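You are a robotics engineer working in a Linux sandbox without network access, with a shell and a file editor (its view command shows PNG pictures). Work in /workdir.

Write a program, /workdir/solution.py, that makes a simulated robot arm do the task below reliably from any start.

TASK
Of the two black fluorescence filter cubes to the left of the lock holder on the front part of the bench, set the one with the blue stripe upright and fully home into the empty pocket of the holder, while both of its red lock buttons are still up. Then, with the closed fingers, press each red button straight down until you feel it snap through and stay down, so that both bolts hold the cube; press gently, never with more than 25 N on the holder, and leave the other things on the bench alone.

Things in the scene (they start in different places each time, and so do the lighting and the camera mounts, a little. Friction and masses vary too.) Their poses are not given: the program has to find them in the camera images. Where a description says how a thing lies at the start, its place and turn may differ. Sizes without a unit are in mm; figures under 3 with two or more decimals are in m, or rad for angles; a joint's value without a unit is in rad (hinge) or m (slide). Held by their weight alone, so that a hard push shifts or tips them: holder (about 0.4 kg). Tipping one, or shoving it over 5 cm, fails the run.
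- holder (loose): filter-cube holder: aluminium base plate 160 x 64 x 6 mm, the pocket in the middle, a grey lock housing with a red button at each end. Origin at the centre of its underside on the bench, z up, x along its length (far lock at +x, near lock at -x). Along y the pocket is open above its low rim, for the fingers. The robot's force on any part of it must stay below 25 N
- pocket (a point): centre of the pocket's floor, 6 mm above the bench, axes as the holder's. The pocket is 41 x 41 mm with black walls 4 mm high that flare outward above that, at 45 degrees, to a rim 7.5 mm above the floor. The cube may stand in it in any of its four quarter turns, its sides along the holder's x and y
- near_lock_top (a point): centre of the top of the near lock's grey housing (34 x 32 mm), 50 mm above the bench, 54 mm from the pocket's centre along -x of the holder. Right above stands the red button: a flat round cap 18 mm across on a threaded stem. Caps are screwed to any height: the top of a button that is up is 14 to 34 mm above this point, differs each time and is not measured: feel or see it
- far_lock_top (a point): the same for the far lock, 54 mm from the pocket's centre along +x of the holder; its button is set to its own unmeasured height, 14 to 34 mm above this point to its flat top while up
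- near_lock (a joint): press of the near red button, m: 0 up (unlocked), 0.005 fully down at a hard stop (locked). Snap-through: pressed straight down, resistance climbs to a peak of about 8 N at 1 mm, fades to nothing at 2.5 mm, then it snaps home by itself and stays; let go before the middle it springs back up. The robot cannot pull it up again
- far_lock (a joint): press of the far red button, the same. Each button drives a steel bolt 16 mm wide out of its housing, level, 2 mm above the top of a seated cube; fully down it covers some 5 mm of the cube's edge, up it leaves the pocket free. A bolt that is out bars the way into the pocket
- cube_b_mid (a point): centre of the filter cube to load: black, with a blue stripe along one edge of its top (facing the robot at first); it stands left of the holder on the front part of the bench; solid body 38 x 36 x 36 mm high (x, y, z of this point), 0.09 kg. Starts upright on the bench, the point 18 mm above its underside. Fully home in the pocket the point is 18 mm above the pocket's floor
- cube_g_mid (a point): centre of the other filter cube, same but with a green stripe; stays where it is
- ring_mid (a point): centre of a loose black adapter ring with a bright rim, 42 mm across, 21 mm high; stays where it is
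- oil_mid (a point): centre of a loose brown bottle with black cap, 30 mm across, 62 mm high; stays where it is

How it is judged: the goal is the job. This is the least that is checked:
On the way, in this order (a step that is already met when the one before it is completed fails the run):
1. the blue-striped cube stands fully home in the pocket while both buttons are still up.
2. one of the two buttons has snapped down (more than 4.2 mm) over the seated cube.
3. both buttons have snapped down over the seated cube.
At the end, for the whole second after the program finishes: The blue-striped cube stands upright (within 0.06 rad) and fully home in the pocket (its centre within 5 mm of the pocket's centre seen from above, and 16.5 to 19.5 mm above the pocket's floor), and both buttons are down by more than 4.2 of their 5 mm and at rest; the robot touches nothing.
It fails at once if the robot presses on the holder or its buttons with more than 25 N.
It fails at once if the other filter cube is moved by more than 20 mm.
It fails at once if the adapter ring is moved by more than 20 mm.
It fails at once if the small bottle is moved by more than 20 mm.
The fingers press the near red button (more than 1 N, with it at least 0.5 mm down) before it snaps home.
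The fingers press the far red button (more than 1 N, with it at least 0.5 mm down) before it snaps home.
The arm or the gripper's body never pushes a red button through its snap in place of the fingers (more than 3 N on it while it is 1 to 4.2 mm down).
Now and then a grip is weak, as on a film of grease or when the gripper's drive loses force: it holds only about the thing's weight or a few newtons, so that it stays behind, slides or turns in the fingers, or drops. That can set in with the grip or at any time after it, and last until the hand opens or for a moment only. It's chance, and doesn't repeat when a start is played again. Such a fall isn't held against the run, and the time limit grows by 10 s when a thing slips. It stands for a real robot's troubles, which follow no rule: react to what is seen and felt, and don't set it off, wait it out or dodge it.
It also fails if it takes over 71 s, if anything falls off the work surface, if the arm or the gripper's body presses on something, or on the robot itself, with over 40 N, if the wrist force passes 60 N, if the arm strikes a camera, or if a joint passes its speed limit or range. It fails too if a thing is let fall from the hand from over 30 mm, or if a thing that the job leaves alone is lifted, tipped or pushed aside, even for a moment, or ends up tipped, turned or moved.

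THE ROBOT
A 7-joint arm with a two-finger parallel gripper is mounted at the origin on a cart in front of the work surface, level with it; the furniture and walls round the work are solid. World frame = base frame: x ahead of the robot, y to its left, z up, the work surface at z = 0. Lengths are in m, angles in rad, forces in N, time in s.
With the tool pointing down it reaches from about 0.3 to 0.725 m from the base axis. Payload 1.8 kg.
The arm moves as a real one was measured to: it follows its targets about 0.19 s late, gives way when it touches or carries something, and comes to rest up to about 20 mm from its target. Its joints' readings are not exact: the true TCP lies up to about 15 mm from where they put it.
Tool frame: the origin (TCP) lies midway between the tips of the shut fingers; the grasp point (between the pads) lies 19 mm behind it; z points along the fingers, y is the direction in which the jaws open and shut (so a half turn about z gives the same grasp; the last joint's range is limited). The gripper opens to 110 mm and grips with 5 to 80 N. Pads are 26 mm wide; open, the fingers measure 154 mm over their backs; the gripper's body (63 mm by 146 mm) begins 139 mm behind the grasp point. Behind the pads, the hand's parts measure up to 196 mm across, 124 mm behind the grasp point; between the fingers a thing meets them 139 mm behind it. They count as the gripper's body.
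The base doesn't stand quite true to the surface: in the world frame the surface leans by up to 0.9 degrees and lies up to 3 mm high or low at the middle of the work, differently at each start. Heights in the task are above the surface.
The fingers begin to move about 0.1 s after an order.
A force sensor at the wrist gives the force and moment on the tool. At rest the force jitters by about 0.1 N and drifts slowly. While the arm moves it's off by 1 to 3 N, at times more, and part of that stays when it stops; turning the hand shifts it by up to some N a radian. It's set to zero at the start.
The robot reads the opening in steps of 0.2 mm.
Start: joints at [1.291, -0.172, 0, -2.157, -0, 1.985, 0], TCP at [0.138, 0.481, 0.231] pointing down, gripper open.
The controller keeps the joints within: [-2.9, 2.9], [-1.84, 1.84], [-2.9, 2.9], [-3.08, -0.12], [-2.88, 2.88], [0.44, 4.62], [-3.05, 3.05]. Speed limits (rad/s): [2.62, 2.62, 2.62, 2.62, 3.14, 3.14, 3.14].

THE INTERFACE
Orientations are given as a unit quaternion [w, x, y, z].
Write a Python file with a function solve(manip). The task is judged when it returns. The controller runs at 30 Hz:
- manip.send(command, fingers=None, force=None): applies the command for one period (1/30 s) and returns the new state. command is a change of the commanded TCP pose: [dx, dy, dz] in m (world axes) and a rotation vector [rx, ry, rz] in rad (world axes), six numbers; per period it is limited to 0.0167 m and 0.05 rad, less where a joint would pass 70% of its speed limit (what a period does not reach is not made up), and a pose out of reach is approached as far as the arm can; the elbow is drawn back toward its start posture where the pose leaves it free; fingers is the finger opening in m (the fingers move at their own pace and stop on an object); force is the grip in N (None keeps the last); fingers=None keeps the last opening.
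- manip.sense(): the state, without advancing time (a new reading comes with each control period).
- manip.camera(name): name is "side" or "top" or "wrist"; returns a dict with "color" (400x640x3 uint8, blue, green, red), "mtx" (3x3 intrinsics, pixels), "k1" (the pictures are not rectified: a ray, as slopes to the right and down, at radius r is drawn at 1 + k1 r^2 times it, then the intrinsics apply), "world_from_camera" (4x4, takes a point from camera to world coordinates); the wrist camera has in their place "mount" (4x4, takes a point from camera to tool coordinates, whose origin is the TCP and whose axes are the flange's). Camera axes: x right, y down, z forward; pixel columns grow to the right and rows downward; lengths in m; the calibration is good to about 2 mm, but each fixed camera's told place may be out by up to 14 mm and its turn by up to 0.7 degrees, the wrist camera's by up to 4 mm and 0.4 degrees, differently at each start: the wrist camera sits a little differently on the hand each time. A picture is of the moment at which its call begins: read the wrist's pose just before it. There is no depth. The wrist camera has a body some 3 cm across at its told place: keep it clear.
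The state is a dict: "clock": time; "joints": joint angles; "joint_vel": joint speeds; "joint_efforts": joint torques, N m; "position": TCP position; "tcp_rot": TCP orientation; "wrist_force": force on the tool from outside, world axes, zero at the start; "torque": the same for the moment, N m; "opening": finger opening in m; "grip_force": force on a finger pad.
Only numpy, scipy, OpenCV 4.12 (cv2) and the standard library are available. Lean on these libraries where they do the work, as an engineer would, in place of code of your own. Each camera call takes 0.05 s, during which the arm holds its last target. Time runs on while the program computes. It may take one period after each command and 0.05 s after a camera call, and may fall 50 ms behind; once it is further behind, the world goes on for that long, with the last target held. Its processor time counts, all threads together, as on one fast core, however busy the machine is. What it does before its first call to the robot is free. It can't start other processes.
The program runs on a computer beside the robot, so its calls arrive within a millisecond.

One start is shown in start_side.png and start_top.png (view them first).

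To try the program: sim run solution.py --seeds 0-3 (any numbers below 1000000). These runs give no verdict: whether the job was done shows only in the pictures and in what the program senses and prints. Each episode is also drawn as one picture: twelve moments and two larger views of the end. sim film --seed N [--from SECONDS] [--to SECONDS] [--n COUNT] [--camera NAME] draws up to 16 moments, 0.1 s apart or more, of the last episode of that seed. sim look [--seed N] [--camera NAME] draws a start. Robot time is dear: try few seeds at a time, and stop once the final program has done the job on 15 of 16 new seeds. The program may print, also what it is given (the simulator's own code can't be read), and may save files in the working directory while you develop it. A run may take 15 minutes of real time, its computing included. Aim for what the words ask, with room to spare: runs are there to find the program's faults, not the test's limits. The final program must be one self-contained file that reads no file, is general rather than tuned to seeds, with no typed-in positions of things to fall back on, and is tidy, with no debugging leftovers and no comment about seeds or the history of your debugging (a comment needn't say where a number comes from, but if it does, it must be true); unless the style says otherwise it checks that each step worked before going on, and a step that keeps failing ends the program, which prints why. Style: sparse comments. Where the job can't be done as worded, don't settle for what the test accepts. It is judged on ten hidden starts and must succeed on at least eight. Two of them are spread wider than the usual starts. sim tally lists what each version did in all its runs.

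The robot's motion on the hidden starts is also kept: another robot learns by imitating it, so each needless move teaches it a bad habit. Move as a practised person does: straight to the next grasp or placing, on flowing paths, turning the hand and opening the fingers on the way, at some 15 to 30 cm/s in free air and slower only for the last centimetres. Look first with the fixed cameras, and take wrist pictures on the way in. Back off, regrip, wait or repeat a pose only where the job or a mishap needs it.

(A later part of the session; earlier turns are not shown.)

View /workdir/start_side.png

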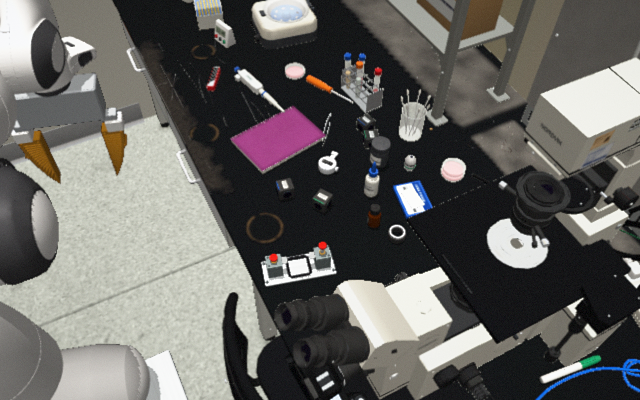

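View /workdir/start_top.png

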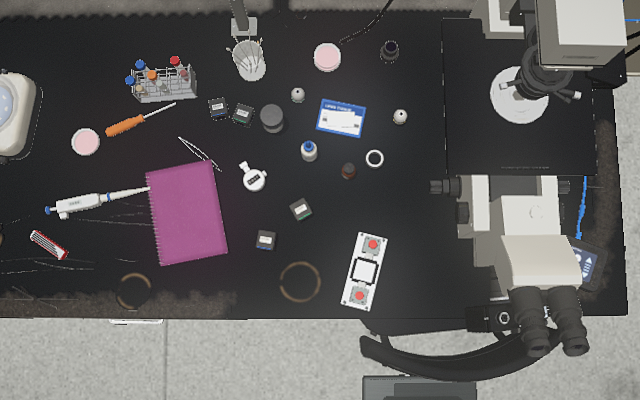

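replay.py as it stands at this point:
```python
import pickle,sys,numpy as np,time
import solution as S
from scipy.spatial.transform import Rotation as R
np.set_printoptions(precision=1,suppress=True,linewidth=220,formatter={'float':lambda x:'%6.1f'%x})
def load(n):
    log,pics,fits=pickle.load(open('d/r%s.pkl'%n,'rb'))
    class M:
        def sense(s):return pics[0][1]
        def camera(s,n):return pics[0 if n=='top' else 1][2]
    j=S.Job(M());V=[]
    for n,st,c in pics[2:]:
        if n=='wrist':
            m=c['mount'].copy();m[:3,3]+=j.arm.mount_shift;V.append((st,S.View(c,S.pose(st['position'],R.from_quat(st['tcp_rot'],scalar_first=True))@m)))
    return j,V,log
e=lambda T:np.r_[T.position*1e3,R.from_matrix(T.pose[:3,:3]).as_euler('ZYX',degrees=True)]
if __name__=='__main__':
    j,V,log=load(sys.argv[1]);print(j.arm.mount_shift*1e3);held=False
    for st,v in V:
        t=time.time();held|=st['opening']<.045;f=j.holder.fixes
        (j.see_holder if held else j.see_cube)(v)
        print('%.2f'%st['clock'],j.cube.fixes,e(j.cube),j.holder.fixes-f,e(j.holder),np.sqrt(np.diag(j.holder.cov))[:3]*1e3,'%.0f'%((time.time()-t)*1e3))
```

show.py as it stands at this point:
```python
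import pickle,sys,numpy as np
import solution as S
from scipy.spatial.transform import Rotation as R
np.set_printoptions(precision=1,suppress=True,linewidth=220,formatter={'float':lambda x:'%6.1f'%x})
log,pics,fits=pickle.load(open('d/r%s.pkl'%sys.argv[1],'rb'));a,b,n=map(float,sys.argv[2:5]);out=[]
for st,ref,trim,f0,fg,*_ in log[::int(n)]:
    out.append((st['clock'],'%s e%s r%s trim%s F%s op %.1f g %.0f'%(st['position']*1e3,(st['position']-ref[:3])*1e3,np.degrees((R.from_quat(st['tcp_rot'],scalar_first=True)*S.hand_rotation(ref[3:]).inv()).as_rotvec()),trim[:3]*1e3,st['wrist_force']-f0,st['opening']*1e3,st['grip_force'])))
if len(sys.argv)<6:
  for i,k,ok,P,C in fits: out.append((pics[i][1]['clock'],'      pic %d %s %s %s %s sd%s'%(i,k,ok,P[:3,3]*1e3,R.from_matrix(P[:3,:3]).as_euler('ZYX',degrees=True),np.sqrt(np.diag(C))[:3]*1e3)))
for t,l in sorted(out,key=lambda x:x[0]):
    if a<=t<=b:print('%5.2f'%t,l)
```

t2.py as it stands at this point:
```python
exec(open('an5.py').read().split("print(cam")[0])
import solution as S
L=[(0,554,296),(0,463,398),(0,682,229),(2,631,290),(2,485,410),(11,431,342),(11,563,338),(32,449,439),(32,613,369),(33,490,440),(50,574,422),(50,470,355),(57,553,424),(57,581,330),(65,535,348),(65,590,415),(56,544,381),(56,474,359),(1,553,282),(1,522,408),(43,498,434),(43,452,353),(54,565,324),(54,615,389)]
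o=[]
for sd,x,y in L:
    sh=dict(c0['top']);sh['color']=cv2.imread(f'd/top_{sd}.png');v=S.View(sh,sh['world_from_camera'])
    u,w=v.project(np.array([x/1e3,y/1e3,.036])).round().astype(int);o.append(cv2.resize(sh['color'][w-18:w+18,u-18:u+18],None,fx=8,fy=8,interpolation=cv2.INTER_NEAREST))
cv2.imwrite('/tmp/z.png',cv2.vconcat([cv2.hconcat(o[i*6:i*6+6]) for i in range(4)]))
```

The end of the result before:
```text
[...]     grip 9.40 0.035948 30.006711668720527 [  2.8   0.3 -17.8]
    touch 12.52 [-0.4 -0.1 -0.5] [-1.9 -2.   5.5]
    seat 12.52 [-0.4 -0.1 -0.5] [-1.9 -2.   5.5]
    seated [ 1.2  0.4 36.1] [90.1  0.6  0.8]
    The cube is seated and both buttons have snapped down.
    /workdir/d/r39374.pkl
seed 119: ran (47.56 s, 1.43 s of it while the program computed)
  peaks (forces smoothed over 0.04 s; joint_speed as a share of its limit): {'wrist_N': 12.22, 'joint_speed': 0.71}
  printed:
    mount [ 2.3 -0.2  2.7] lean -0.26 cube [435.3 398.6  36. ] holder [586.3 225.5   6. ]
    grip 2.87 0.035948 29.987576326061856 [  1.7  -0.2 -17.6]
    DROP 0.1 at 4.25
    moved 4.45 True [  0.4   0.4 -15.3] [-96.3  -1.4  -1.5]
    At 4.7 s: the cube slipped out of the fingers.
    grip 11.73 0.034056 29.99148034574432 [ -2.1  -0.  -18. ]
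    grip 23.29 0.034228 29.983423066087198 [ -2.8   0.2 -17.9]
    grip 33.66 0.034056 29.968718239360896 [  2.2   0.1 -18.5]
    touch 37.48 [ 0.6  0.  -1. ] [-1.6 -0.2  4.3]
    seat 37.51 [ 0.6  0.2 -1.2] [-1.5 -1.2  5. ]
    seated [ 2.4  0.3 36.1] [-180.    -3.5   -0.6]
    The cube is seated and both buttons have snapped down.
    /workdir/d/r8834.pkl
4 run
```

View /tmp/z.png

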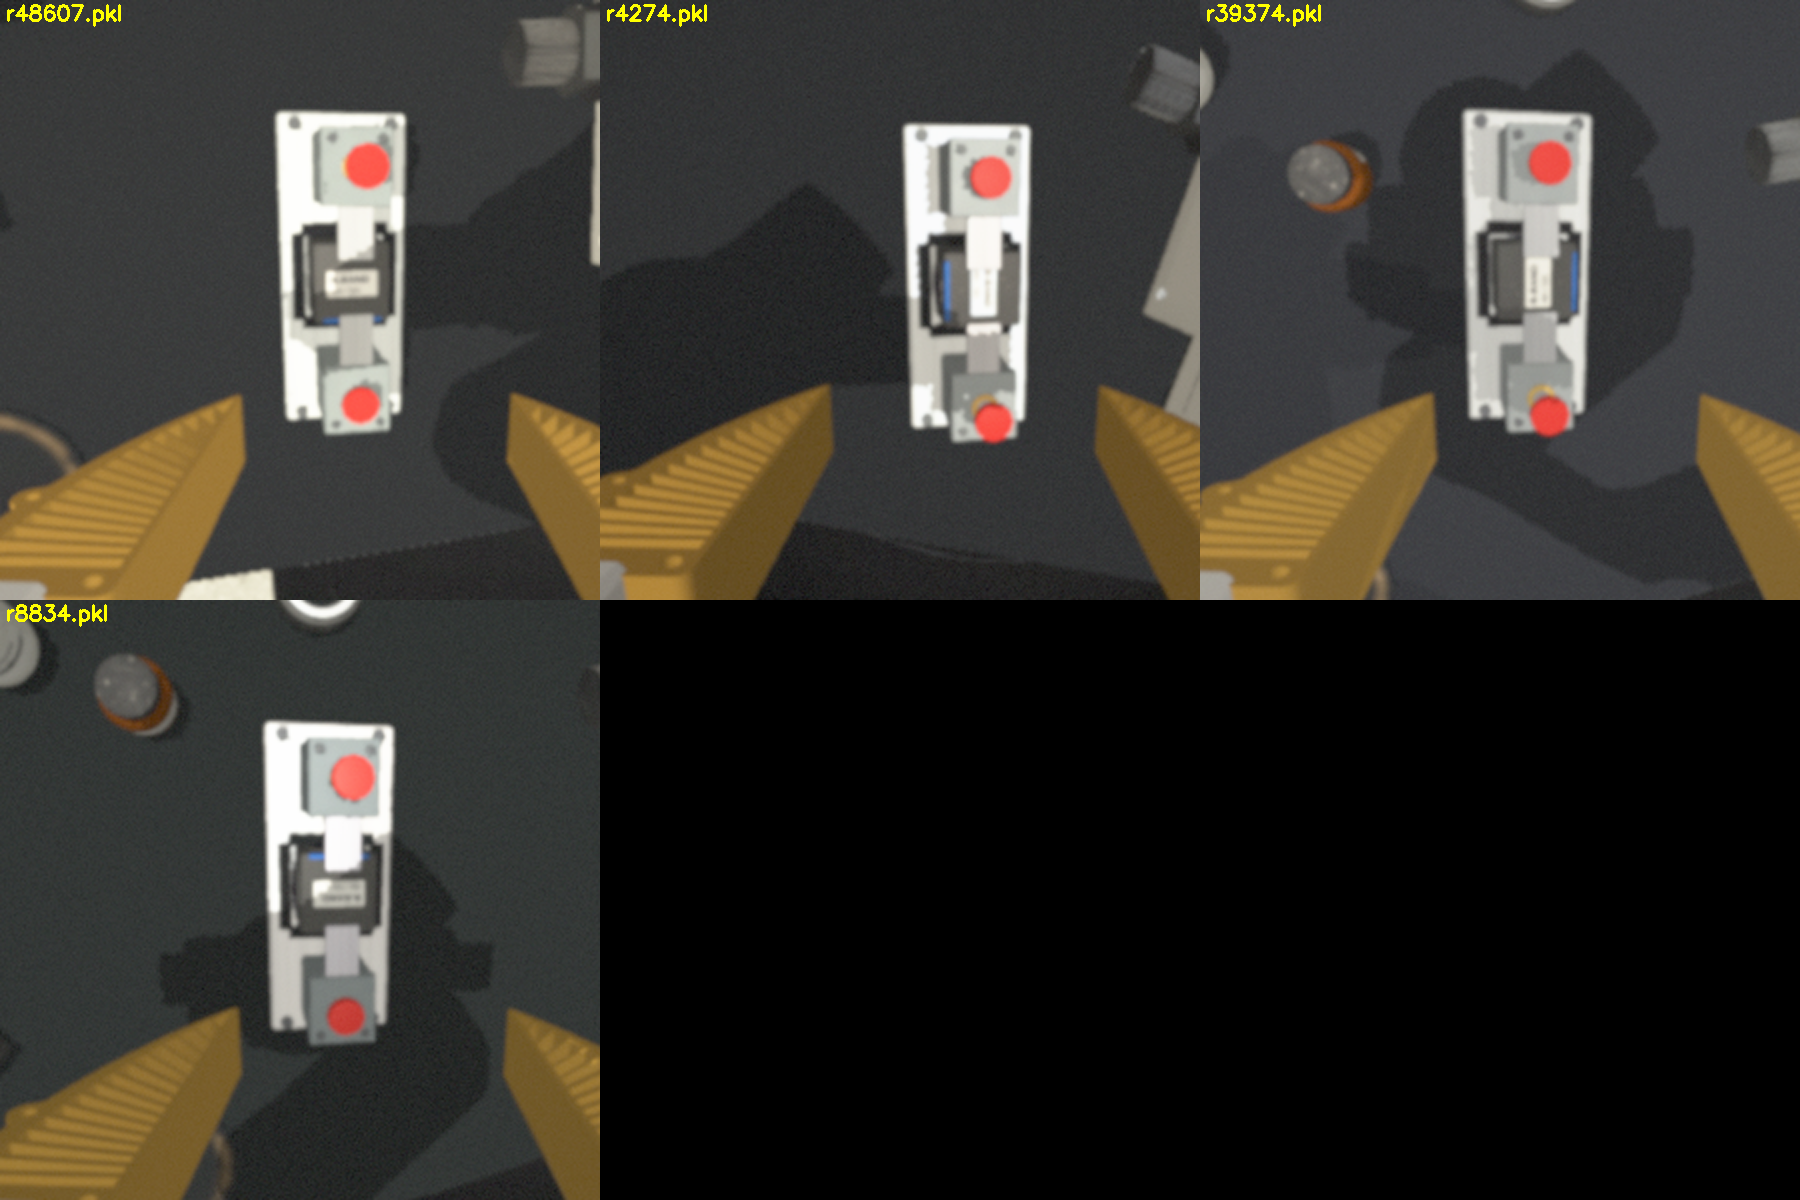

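```bash
cd /workdir; cat > pv2.py <<'E'
from replay import *
import cv2
rows=[]
for n,ts in(('4274',(6.6,9,12,15,18,19.4)),('4274',(29.5,31,33,35,37,39.4)),('48607',(6.7,8.5,10,11.5,13,14)),('48607',(23,26,29,31,33,35)),('8834',(6.3,8,10,11.7,20,22))):
    log,pics,fits=pickle.load(open('d/r%s.pkl'%n,'rb'));o=[]
    for t in ts:
        _,st,c=min(pics[2:],key=lambda x:abs(x[1]['clock']-t));im=cv2.resize(((c['color'][90:270,224:404]/255)**.7*255).astype('uint8'),(320,320),interpolation=cv2.INTER_CUBIC)
        cv2.putText(im,'%.1f yaw %.0f'%(st['clock'],np.degrees(S.heading(S.pose(0,R.from_quat(st['tcp_rot'],scalar_first=True))))),(5,20),0,.6,(0,255,255),2);o.append(im)
    rows.append(cv2.hconcat(o))
cv2.imwrite('/tmp/z.png',cv2.vconcat(rows))
E
python3 pv2.py
```

View /tmp/z.png

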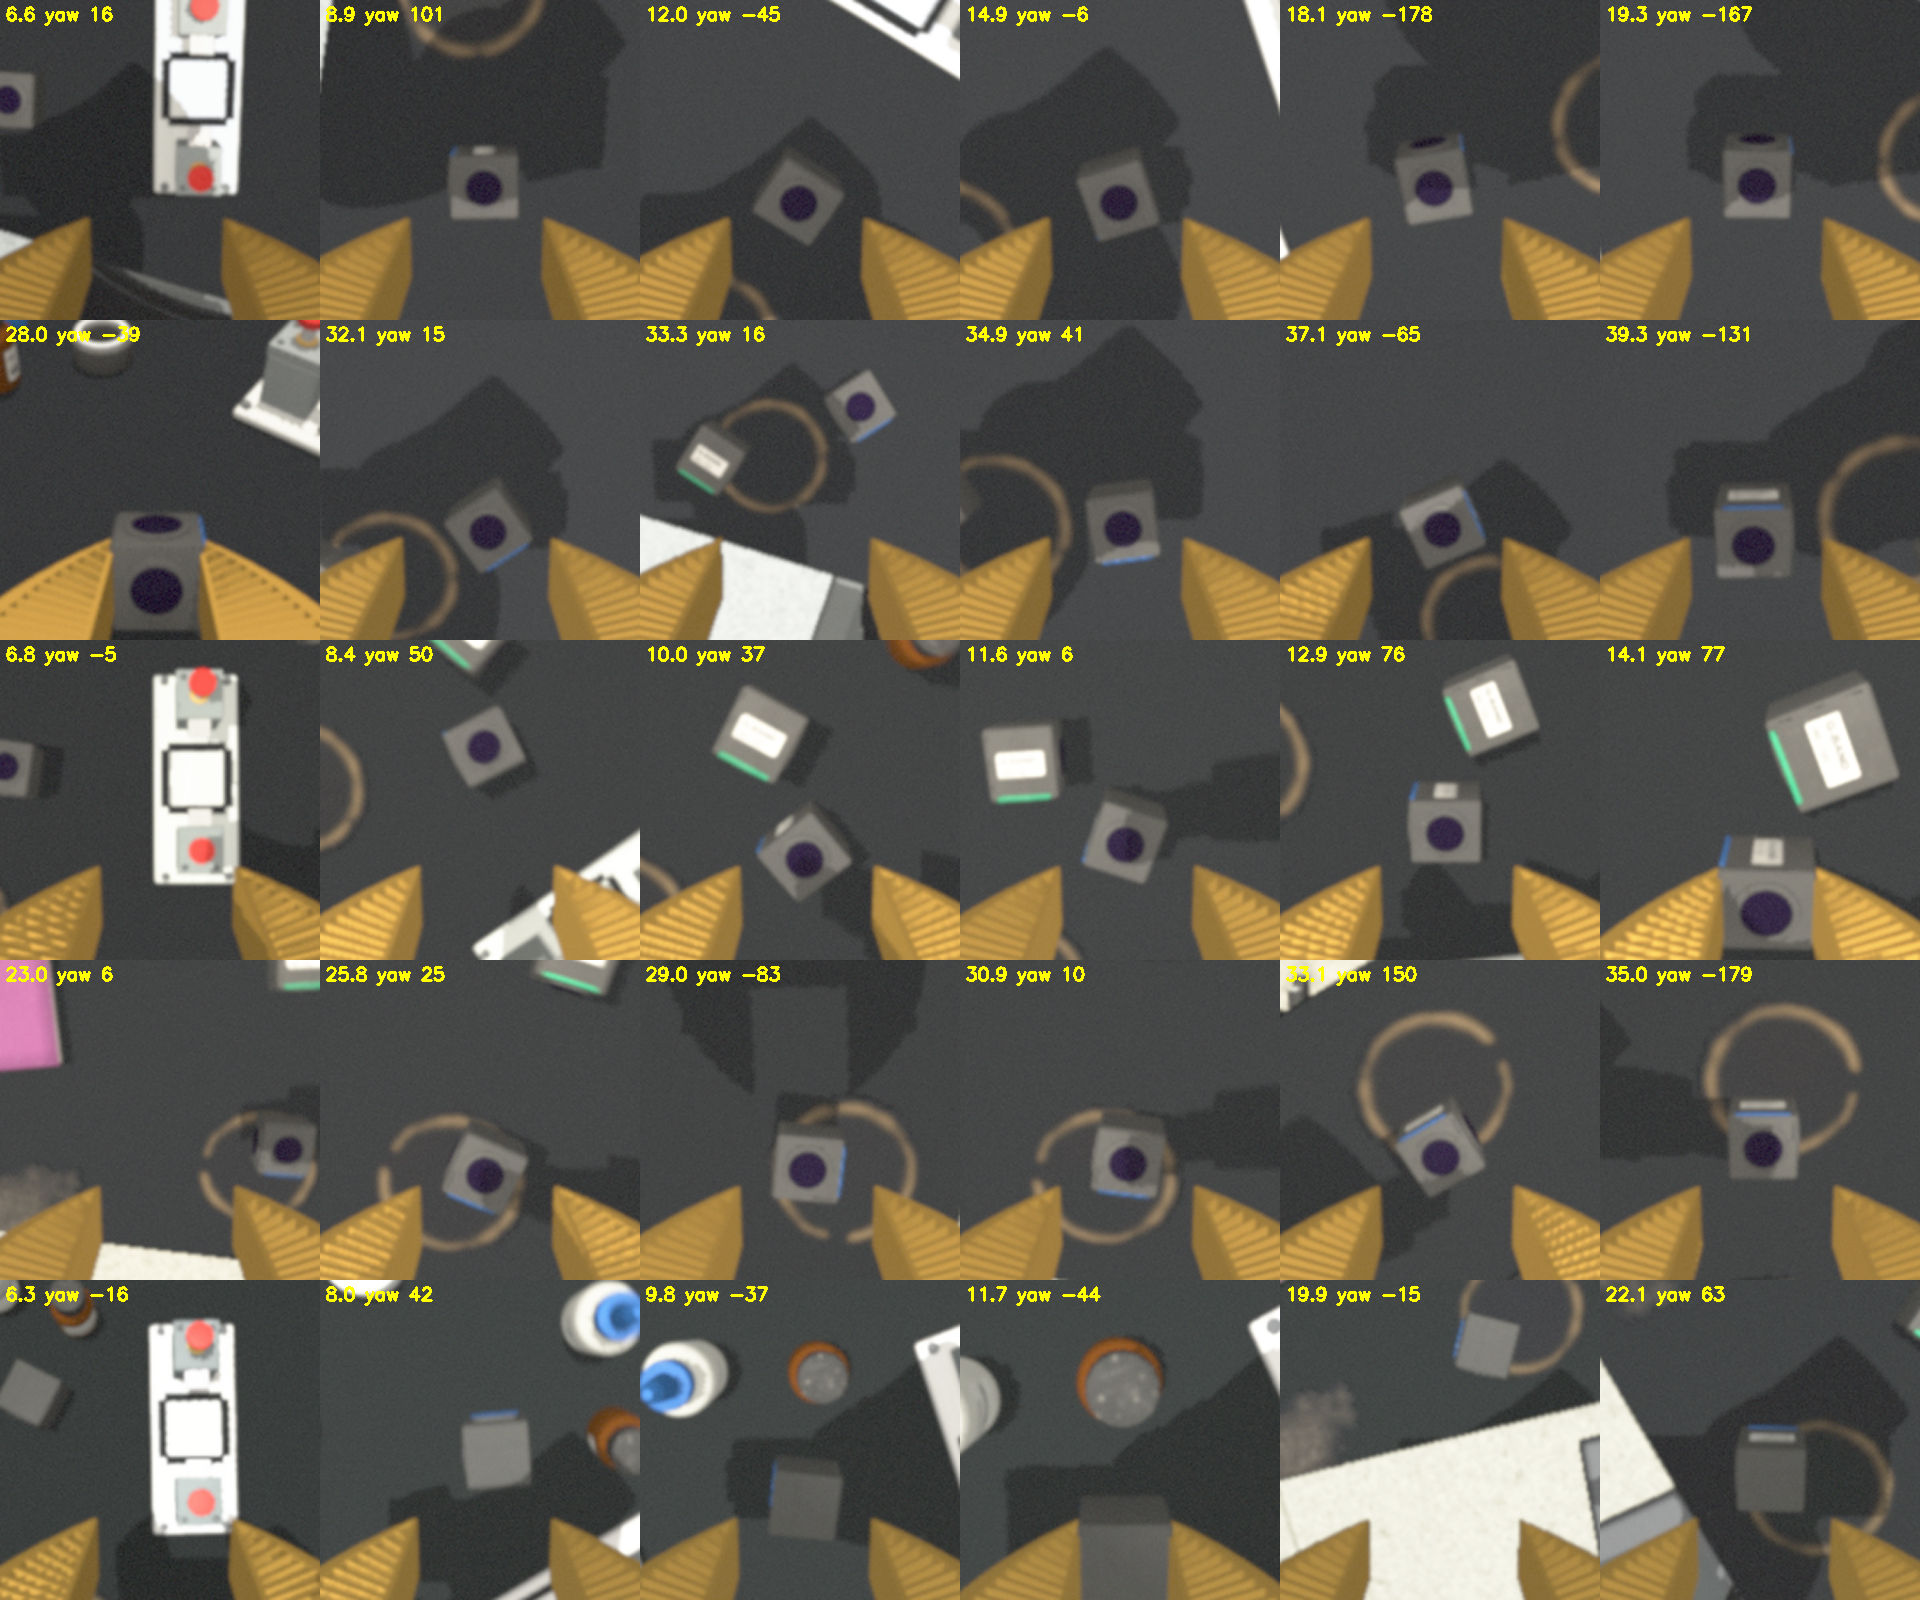

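```bash
cd /workdir; python3 show.py 48607 14 21 5 x | cut -c1-150; python3 - <<'E'
from replay import *
for n in('4274','48607','8834'):
    log,pics,fits=pickle.load(open('d/r%s.pkl'%n,'rb'));j,V,_=load(n);V={st['clock']:v for st,v in V}
    for i,k,ok,P,C in fits[:]:
        if k=='ToppledCube' and ok and pics[i][1]['clock']<15:
            v=V[pics[i][1]['clock']];o=[]
            for t in S.QUARTERS:
                ax=P@S.flat_pose(-S.UP*.0183,t);eye=S.transform(np.linalg.inv(ax),v.origin)-[.0183,0,0];a=eye[0]/np.linalg.norm(eye)
                if a>.1:o.append((round(np.degrees(t)),round(a,2),S.sample(v.color,v.project(S.transform(ax,[(.0183,y,0) for y in(-.004,0,.004,-.0155,.0155)]))).mean(1).round().tolist()))
            print(n,'%.1f'%pics[i][1]['clock'],o)
E
```

```text
14.04 [ 575.7  287.3   25.6] e[  -0.2    0.6   -0.1] r[   0.2    0.2    0.4] trim[   0.5   -0.9    3.9] F[   0.6   -0.2   -0.0] op 35.9 g 30
14.26 [ 575.9  286.9   25.9] e[  -0.0    0.2   -0.6] r[   0.1    0.2    0.4] trim[   0.5   -0.9    3.9] F[   0.4   -0.5   -1.6] op 35.9 g 30
14.43 [ 576.6  286.3   37.7] e[   0.7   -0.5   -6.3] r[  -0.1    0.3    0.2] trim[   0.5   -0.9    4.2] F[  -0.0   -0.6   -3.0] op 35.9 g 30
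14.59 [ 578.1  287.0   70.0] e[   2.2    0.3   -4.6] r[   0.0    0.1    0.2] trim[   0.4   -0.9    4.8] F[   0.1   -0.3   -1.1] op 35.9 g 30
14.76 [ 577.0  287.8  101.6] e[   1.1    1.0   -0.3] r[   0.3   -0.1   -0.1] trim[   0.0   -1.0    5.2] F[   0.1   -0.8    1.2] op 35.9 g 30
14.93 [ 576.7  288.9  113.3] e[   1.1    1.0    1.8] r[   0.3   -0.2    0.2] trim[  -0.1   -1.2    5.2] F[   0.1   -0.2    0.1] op 35.9 g 30
15.09 [ 575.9  291.2  110.8] e[   1.1    1.1   -0.7] r[   0.1    0.1    0.2] trim[  -0.2   -1.3    5.0] F[   0.6   -0.2   -1.0] op 35.9 g 30
15.26 [ 575.6  295.5  108.2] e[   1.7    1.8   -3.3] r[  -0.1    0.2    0.3] trim[  -0.5   -1.6    5.3] F[   0.1   -0.4   -1.5] op 35.9 g 30
15.43 [ 576.1  300.6  110.7] e[   3.7    2.2   -0.8] r[  -0.1   -0.1    0.5] trim[  -0.9   -1.9    5.7] F[   0.6   -0.3   -0.9] op 35.9 g 30
15.59 [ 574.0  306.4  110.6] e[   3.3    2.5   -0.9] r[  -0.2   -0.0    0.6] trim[  -1.5   -2.3    5.8] F[   0.5    0.2   -0.2] op 35.9 g 30
15.76 [ 573.6  311.8  110.1] e[   4.8    1.4   -1.4] r[  -0.3   -0.1    0.5] trim[  -2.2   -2.7    6.0] F[   0.5   -0.3   -1.2] op 35.9 g 30
15.93 [ 571.5  318.4  110.8] e[   4.8    0.9   -0.7] r[  -0.4   -0.1    0.4] trim[  -3.0   -2.8    6.2] F[   0.2    0.1   -0.4] op 35.9 g 30
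16.09 [ 568.2  323.7  110.7] e[   3.8   -1.4   -0.8] r[  -1.1   -0.2    0.5] trim[  -3.7   -2.9    6.3] F[   0.5   -0.0   -0.2] op 35.9 g 30
16.26 [ 563.8  330.6  110.7] e[   1.8   -2.3   -0.8] r[  -1.2   -0.1    0.7] trim[  -4.2   -2.6    6.5] F[  -0.3   -0.8   -0.3] op 35.9 g 30
16.43 [ 557.8  336.7  110.4] e[  -1.8   -4.1   -1.1] r[  -1.5    1.0    2.5] trim[  -4.2   -2.1    6.6] F[   0.3   -0.9   -0.8] op 35.9 g 30
16.59 [ 554.8  342.3  111.2] e[  -2.6   -6.1   -0.3] r[  -1.0    2.5    5.0] trim[  -3.9   -1.3    6.8] F[   0.4   -1.2   -0.2] op 35.9 g 30
16.76 [ 550.3  349.6  112.0] e[  -4.9   -6.1    0.5] r[   0.4    4.3    8.2] trim[  -3.4   -0.4    6.7] F[   0.7   -0.6   -0.3] op 35.9 g 30
16.93 [ 544.4  349.8  110.2] e[  -8.8  -12.6   -1.3] r[   0.8    6.3   10.3] trim[  -2.2    1.1    6.8] F[   0.1   -0.9   -1.0] op 35.9 g 30
17.09 [ 544.6  352.0  111.4] e[  -6.8  -16.2   -0.1] r[   1.2    6.8   10.4] trim[  -0.8    3.5    6.9] F[   0.6   -1.1    0.3] op 35.9 g 30
17.26 [ 546.1  355.9  113.2] e[  -3.8  -17.3    1.7] r[   1.3    5.6    7.8] trim[   0.1    6.3    6.8] F[   0.8   -2.1   -0.2] op 35.9 g 30
17.43 [ 548.2  365.1  119.0] e[  -0.5  -11.9    7.5] r[   0.5    1.4    2.1] trim[   0.5    8.9    6.2] F[   0.1   -2.4    0.6] op 35.9 g 30
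17.59 [ 543.3  388.8  112.5] e[  -4.7    9.2    1.0] r[  -0.2   -1.1   -2.2] trim[   0.8    9.9    5.1] F[  -0.2    3.4    0.3] op 35.9 g 30
17.76 [ 545.3  388.3  102.2] e[  -2.2    7.3   -9.3] r[  -0.5   -1.1   -1.9] trim[   0.8    9.9    5.1] F[  -0.9   -2.2   -2.3] op 35.9 g 30
17.98 [ 551.4  387.7  111.5] e[  -0.9    1.1    0.0] r[   0.0    0.0    0.1] trim[   0.8    9.7    5.3] F[   1.5   -2.7    1.9] op 35.9 g 30
18.14 [ 547.3  386.0  112.7] e[  -5.0   -0.7    1.3] r[  -0.1   -0.4   -1.8] trim[   0.9    9.6    5.3] F[  -0.4   -3.8    2.3] op 49.2 g 0
18.31 [ 553.0  391.6  112.6] e[   0.8    5.0    1.2] r[  -0.3   -1.3   -2.2] trim[   0.9    9.6    5.3] F[   0.5   -2.8    1.5] op 60.5 g 0
18.48 [ 553.7  390.6  113.2] e[   1.5    4.0    1.8] r[  -0.5   -1.5   -2.2] trim[   0.9    9.6    5.3] F[   1.0   -2.8    2.3] op 61.9 g 0
18.64 [ 554.5  390.9  115.6] e[   2.3    4.3    0.1] r[  -0.3   -1.7   -2.4] trim[   0.9    9.6    5.3] F[   1.2   -2.9    1.6] op 61.9 g 0
18.81 [ 553.1  389.9  132.1] e[   0.9    3.3   -6.0] r[  -0.4   -1.8   -3.2] trim[   0.9    9.4    5.6] F[   1.3   -2.7   -0.2] op 61.9 g 0
18.98 [ 554.4  394.1  167.1] e[   2.1    7.4   -2.1] r[   0.1   -2.0   -2.7] trim[   0.9    9.4    5.6] F[   0.3   -1.8    2.6] op 61.9 g 0
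19.14 [ 555.6  395.4  191.4] e[   3.4    8.8   -0.7] r[   0.3   -1.8   -2.8] trim[   0.9    9.4    5.6] F[   1.6   -2.1    4.0] op 61.9 g 0
19.31 [ 552.9  394.6  197.3] e[   0.7    8.0    0.9] r[  -0.2   -1.7   -3.5] trim[   0.9    9.4    5.6] F[   0.3   -2.3    2.7] op 61.9 g 0
19.48 [ 554.8  394.0  195.1] e[   2.6    7.3   -1.3] r[  -0.5   -2.0   -3.6] trim[   0.9    9.4    5.6] F[   0.5   -2.2    2.0] op 61.9 g 0
19.64 [ 555.6  393.3  195.0] e[   3.4    6.7   -1.4] r[  -0.4   -1.7   -3.6] trim[   0.9    9.4    5.6] F[   1.0   -2.6    2.0] op 61.9 g 0
19.81 [ 553.2  391.1  196.1] e[   1.0    4.4   -0.3] r[  -0.4   -1.6   -3.8] trim[   0.9    9.4    5.6] F[   0.5   -2.5    1.5] op 61.9 g 0
19.98 [ 552.7  389.7  196.2] e[   0.4    3.1   -0.3] r[  -0.2   -1.7   -3.8] trim[   0.9    9.4    5.6] F[   1.0   -1.6    2.6] op 61.9 g 0
20.14 [ 551.5  389.2  196.9] e[  -0.7    2.5    0.5] r[   0.1   -2.1   -3.7] trim[   1.0    9.4    5.6] F[   0.5   -1.5    2.6] op 61.9 g 0
20.31 [ 550.9  386.8  199.5] e[  -1.3    0.2    3.1] r[  -0.2   -2.2   -4.0] trim[   1.0    9.4    5.6] F[   0.7   -2.6    2.5] op 61.9 g 0
20.48 [ 552.1  387.6  197.7] e[  -0.1    1.0    1.3] r[  -0.1   -2.5   -3.9] trim[   1.0    9.4    5.6] F[   0.8   -2.6    1.8] op 61.9 g 0
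20.64 [ 552.7  388.6  197.3] e[   0.4    2.0    0.9] r[   0.0   -2.5   -3.7] trim[   1.0    9.4    5.6] F[   1.1   -2.1    1.5] op 61.9 g 0
20.81 [ 553.5  389.0  197.2] e[   1.2    2.4    0.8] r[   0.0   -2.5   -3.7] trim[   1.0    9.4    5.6] F[   1.0   -2.4    1.7] op 61.9 g 0
4274 6.6 [(270, np.float64(0.21), [30.0, 29.0, 29.0, 27.0, 29.0])]
4274 7.0 [(270, np.float64(0.22), [29.0, 31.0, 28.0, 24.0, 26.0])]
4274 7.3 [(270, np.float64(0.21), [30.0, 28.0, 28.0, 22.0, 31.0])]
4274 7.6 [(270, np.float64(0.15), [25.0, 29.0, 30.0, 20.0, 29.0])]
4274 7.9 []
4274 8.2 []
4274 8.6 []
4274 8.9 [(90, np.float64(0.14), [72.0, 85.0, 75.0, 32.0, 44.0])]
4274 9.2 [(90, np.float64(0.17), [83.0, 99.0, 83.0, 35.0, 47.0])]
4274 9.5 [(90, np.float64(0.16), [80.0, 94.0, 75.0, 36.0, 48.0])]
4274 9.8 [(90, np.float64(0.13), [70.0, 81.0, 61.0, 33.0, 45.0])]
4274 10.1 [(0, np.float64(0.15), [44.0, 43.0, 42.0, 41.0, 41.0])]
4274 10.5 [(0, np.float64(0.18), [43.0, 43.0, 44.0, 41.0, 42.0])]
4274 10.8 [(0, np.float64(0.19), [43.0, 46.0, 42.0, 44.0, 41.0])]
4274 11.1 [(0, np.float64(0.18), [45.0, 44.0, 41.0, 42.0, 43.0])]
4274 11.4 [(0, np.float64(0.17), [43.0, 43.0, 41.0, 42.0, 41.0])]
4274 11.7 [(0, np.float64(0.13), [42.0, 41.0, 42.0, 42.0, 43.0])]
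4274 12.0 [(270, np.float64(0.17), [37.0, 38.0, 37.0, 34.0, 34.0])]
4274 12.4 [(270, np.float64(0.2), [35.0, 37.0, 39.0, 35.0, 41.0])]
4274 12.7 [(270, np.float64(0.21), [42.0, 42.0, 41.0, 36.0, 44.0])]
4274 13.0 [(270, np.float64(0.22), [42.0, 41.0, 41.0, 37.0, 41.0])]
4274 13.3 [(270, np.float64(0.22), [41.0, 42.0, 42.0, 36.0, 42.0])]
4274 13.6 [(270, np.float64(0.22), [35.0, 37.0, 39.0, 35.0, 43.0])]
4274 13.9 [(270, np.float64(0.22), [33.0, 31.0, 34.0, 30.0, 33.0])]
4274 14.3 [(270, np.float64(0.2), [37.0, 37.0, 36.0, 32.0, 37.0])]
4274 14.6 [(0, np.float64(0.14), [41.0, 41.0, 41.0, 41.0, 39.0]), (270, np.float64(0.15), [34.0, 36.0, 35.0, 30.0, 33.0])]
4274 14.9 [(0, np.float64(0.18), [43.0, 45.0, 42.0, 43.0, 43.0])]
48607 6.8 [(180, np.float64(0.24), [35.0, 36.0, 37.0, 37.0, 36.0])]
48607 7.2 [(180, np.float64(0.25), [41.0, 40.0, 40.0, 41.0, 38.0])]
48607 7.5 [(180, np.float64(0.24), [42.0, 42.0, 42.0, 43.0, 42.0])]
48607 7.8 [(180, np.float64(0.2), [39.0, 42.0, 42.0, 41.0, 40.0])]
48607 8.1 [(180, np.float64(0.11), [44.0, 44.0, 44.0, 44.0, 41.0])]
48607 8.4 []
48607 8.7 []
48607 9.1 [(0, np.float64(0.17), [115.0, 135.0, 119.0, 47.0, 65.0])]
48607 9.4 [(0, np.float64(0.18), [115.0, 133.0, 125.0, 49.0, 66.0])]
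48607 9.7 [(0, np.float64(0.17), [118.0, 131.0, 108.0, 47.0, 65.0])]
48607 10.0 [(0, np.float64(0.13), [107.0, 120.0, 93.0, 46.0, 60.0]), (270, np.float64(0.11), [44.0, 46.0, 46.0, 42.0, 51.0])]
48607 10.3 [(270, np.float64(0.18), [45.0, 45.0, 45.0, 44.0, 49.0])]
48607 10.6 [(270, np.float64(0.2), [52.0, 50.0, 52.0, 51.0, 52.0])]
48607 11.0 [(270, np.float64(0.21), [51.0, 52.0, 51.0, 51.0, 53.0])]
48607 11.3 [(270, np.float64(0.2), [51.0, 51.0, 52.0, 54.0, 53.0])]
48607 11.6 [(270, np.float64(0.2), [44.0, 46.0, 45.0, 46.0, 48.0])]
48607 11.9 [(0, np.float64(0.12), [106.0, 116.0, 89.0, 48.0, 60.0]), (270, np.float64(0.17), [45.0, 46.0, 44.0, 44.0, 49.0])]
48607 12.2 [(0, np.float64(0.21), [134.0, 146.0, 121.0, 51.0, 65.0])]
48607 12.5 [(0, np.float64(0.27), [146.0, 154.0, 150.0, 52.0, 73.0])]
48607 12.9 [(0, np.float64(0.29), [144.0, 154.0, 151.0, 52.0, 69.0])]
48607 13.2 [(0, np.float64(0.29), [145.0, 154.0, 159.0, 52.0, 69.0])]
48607 13.5 [(0, np.float64(0.35), [153.0, 159.0, 168.0, 55.0, 69.0])]
48607 14.1 [(0, np.float64(0.41), [166.0, 166.0, 174.0, 54.0, 67.0])]
8834 6.3 [(180, np.float64(0.23), [31.0, 32.0, 31.0, 29.0, 30.0])]
8834 6.7 [(180, np.float64(0.24), [30.0, 30.0, 31.0, 30.0, 30.0])]
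8834 7.0 [(180, np.float64(0.22), [27.0, 28.0, 28.0, 25.0, 25.0])]
8834 7.3 [(180, np.float64(0.14), [32.0, 32.0, 32.0, 29.0, 32.0])]
8834 7.6 []
8834 8.0 [(0, np.float64(0.12), [88.0, 88.0, 90.0, 46.0, 46.0])]
8834 8.3 [(0, np.float64(0.23), [107.0, 105.0, 109.0, 43.0, 46.0])]
8834 8.6 [(0, np.float64(0.23), [116.0, 107.0, 116.0, 43.0, 45.0])]
8834 8.9 [(0, np.float64(0.21), [109.0, 108.0, 109.0, 44.0, 45.0])]
8834 9.2 [(0, np.float64(0.16), [116.0, 112.0, 102.0, 55.0, 45.0]), (270, np.float64(0.14), [45.0, 46.0, 47.0, 44.0, 50.0])]
8834 9.5 [(270, np.float64(0.21), [47.0, 45.0, 46.0, 48.0, 50.0])]
8834 9.8 [(270, np.float64(0.23), [39.0, 39.0, 40.0, 41.0, 40.0])]
8834 10.2 [(270, np.float64(0.24), [38.0, 38.0, 41.0, 41.0, 39.0])]
8834 10.5 [(270, np.float64(0.24), [38.0, 39.0, 38.0, 41.0, 39.0])]
8834 10.8 [(270, np.float64(0.24), [39.0, 40.0, 39.0, 41.0, 40.0])]
8834 11.1 [(270, np.float64(0.27), [40.0, 40.0, 40.0, 41.0, 41.0])]
8834 11.7 [(270, np.float64(0.33), [40.0, 41.0, 39.0, 41.0, 41.0])]
```

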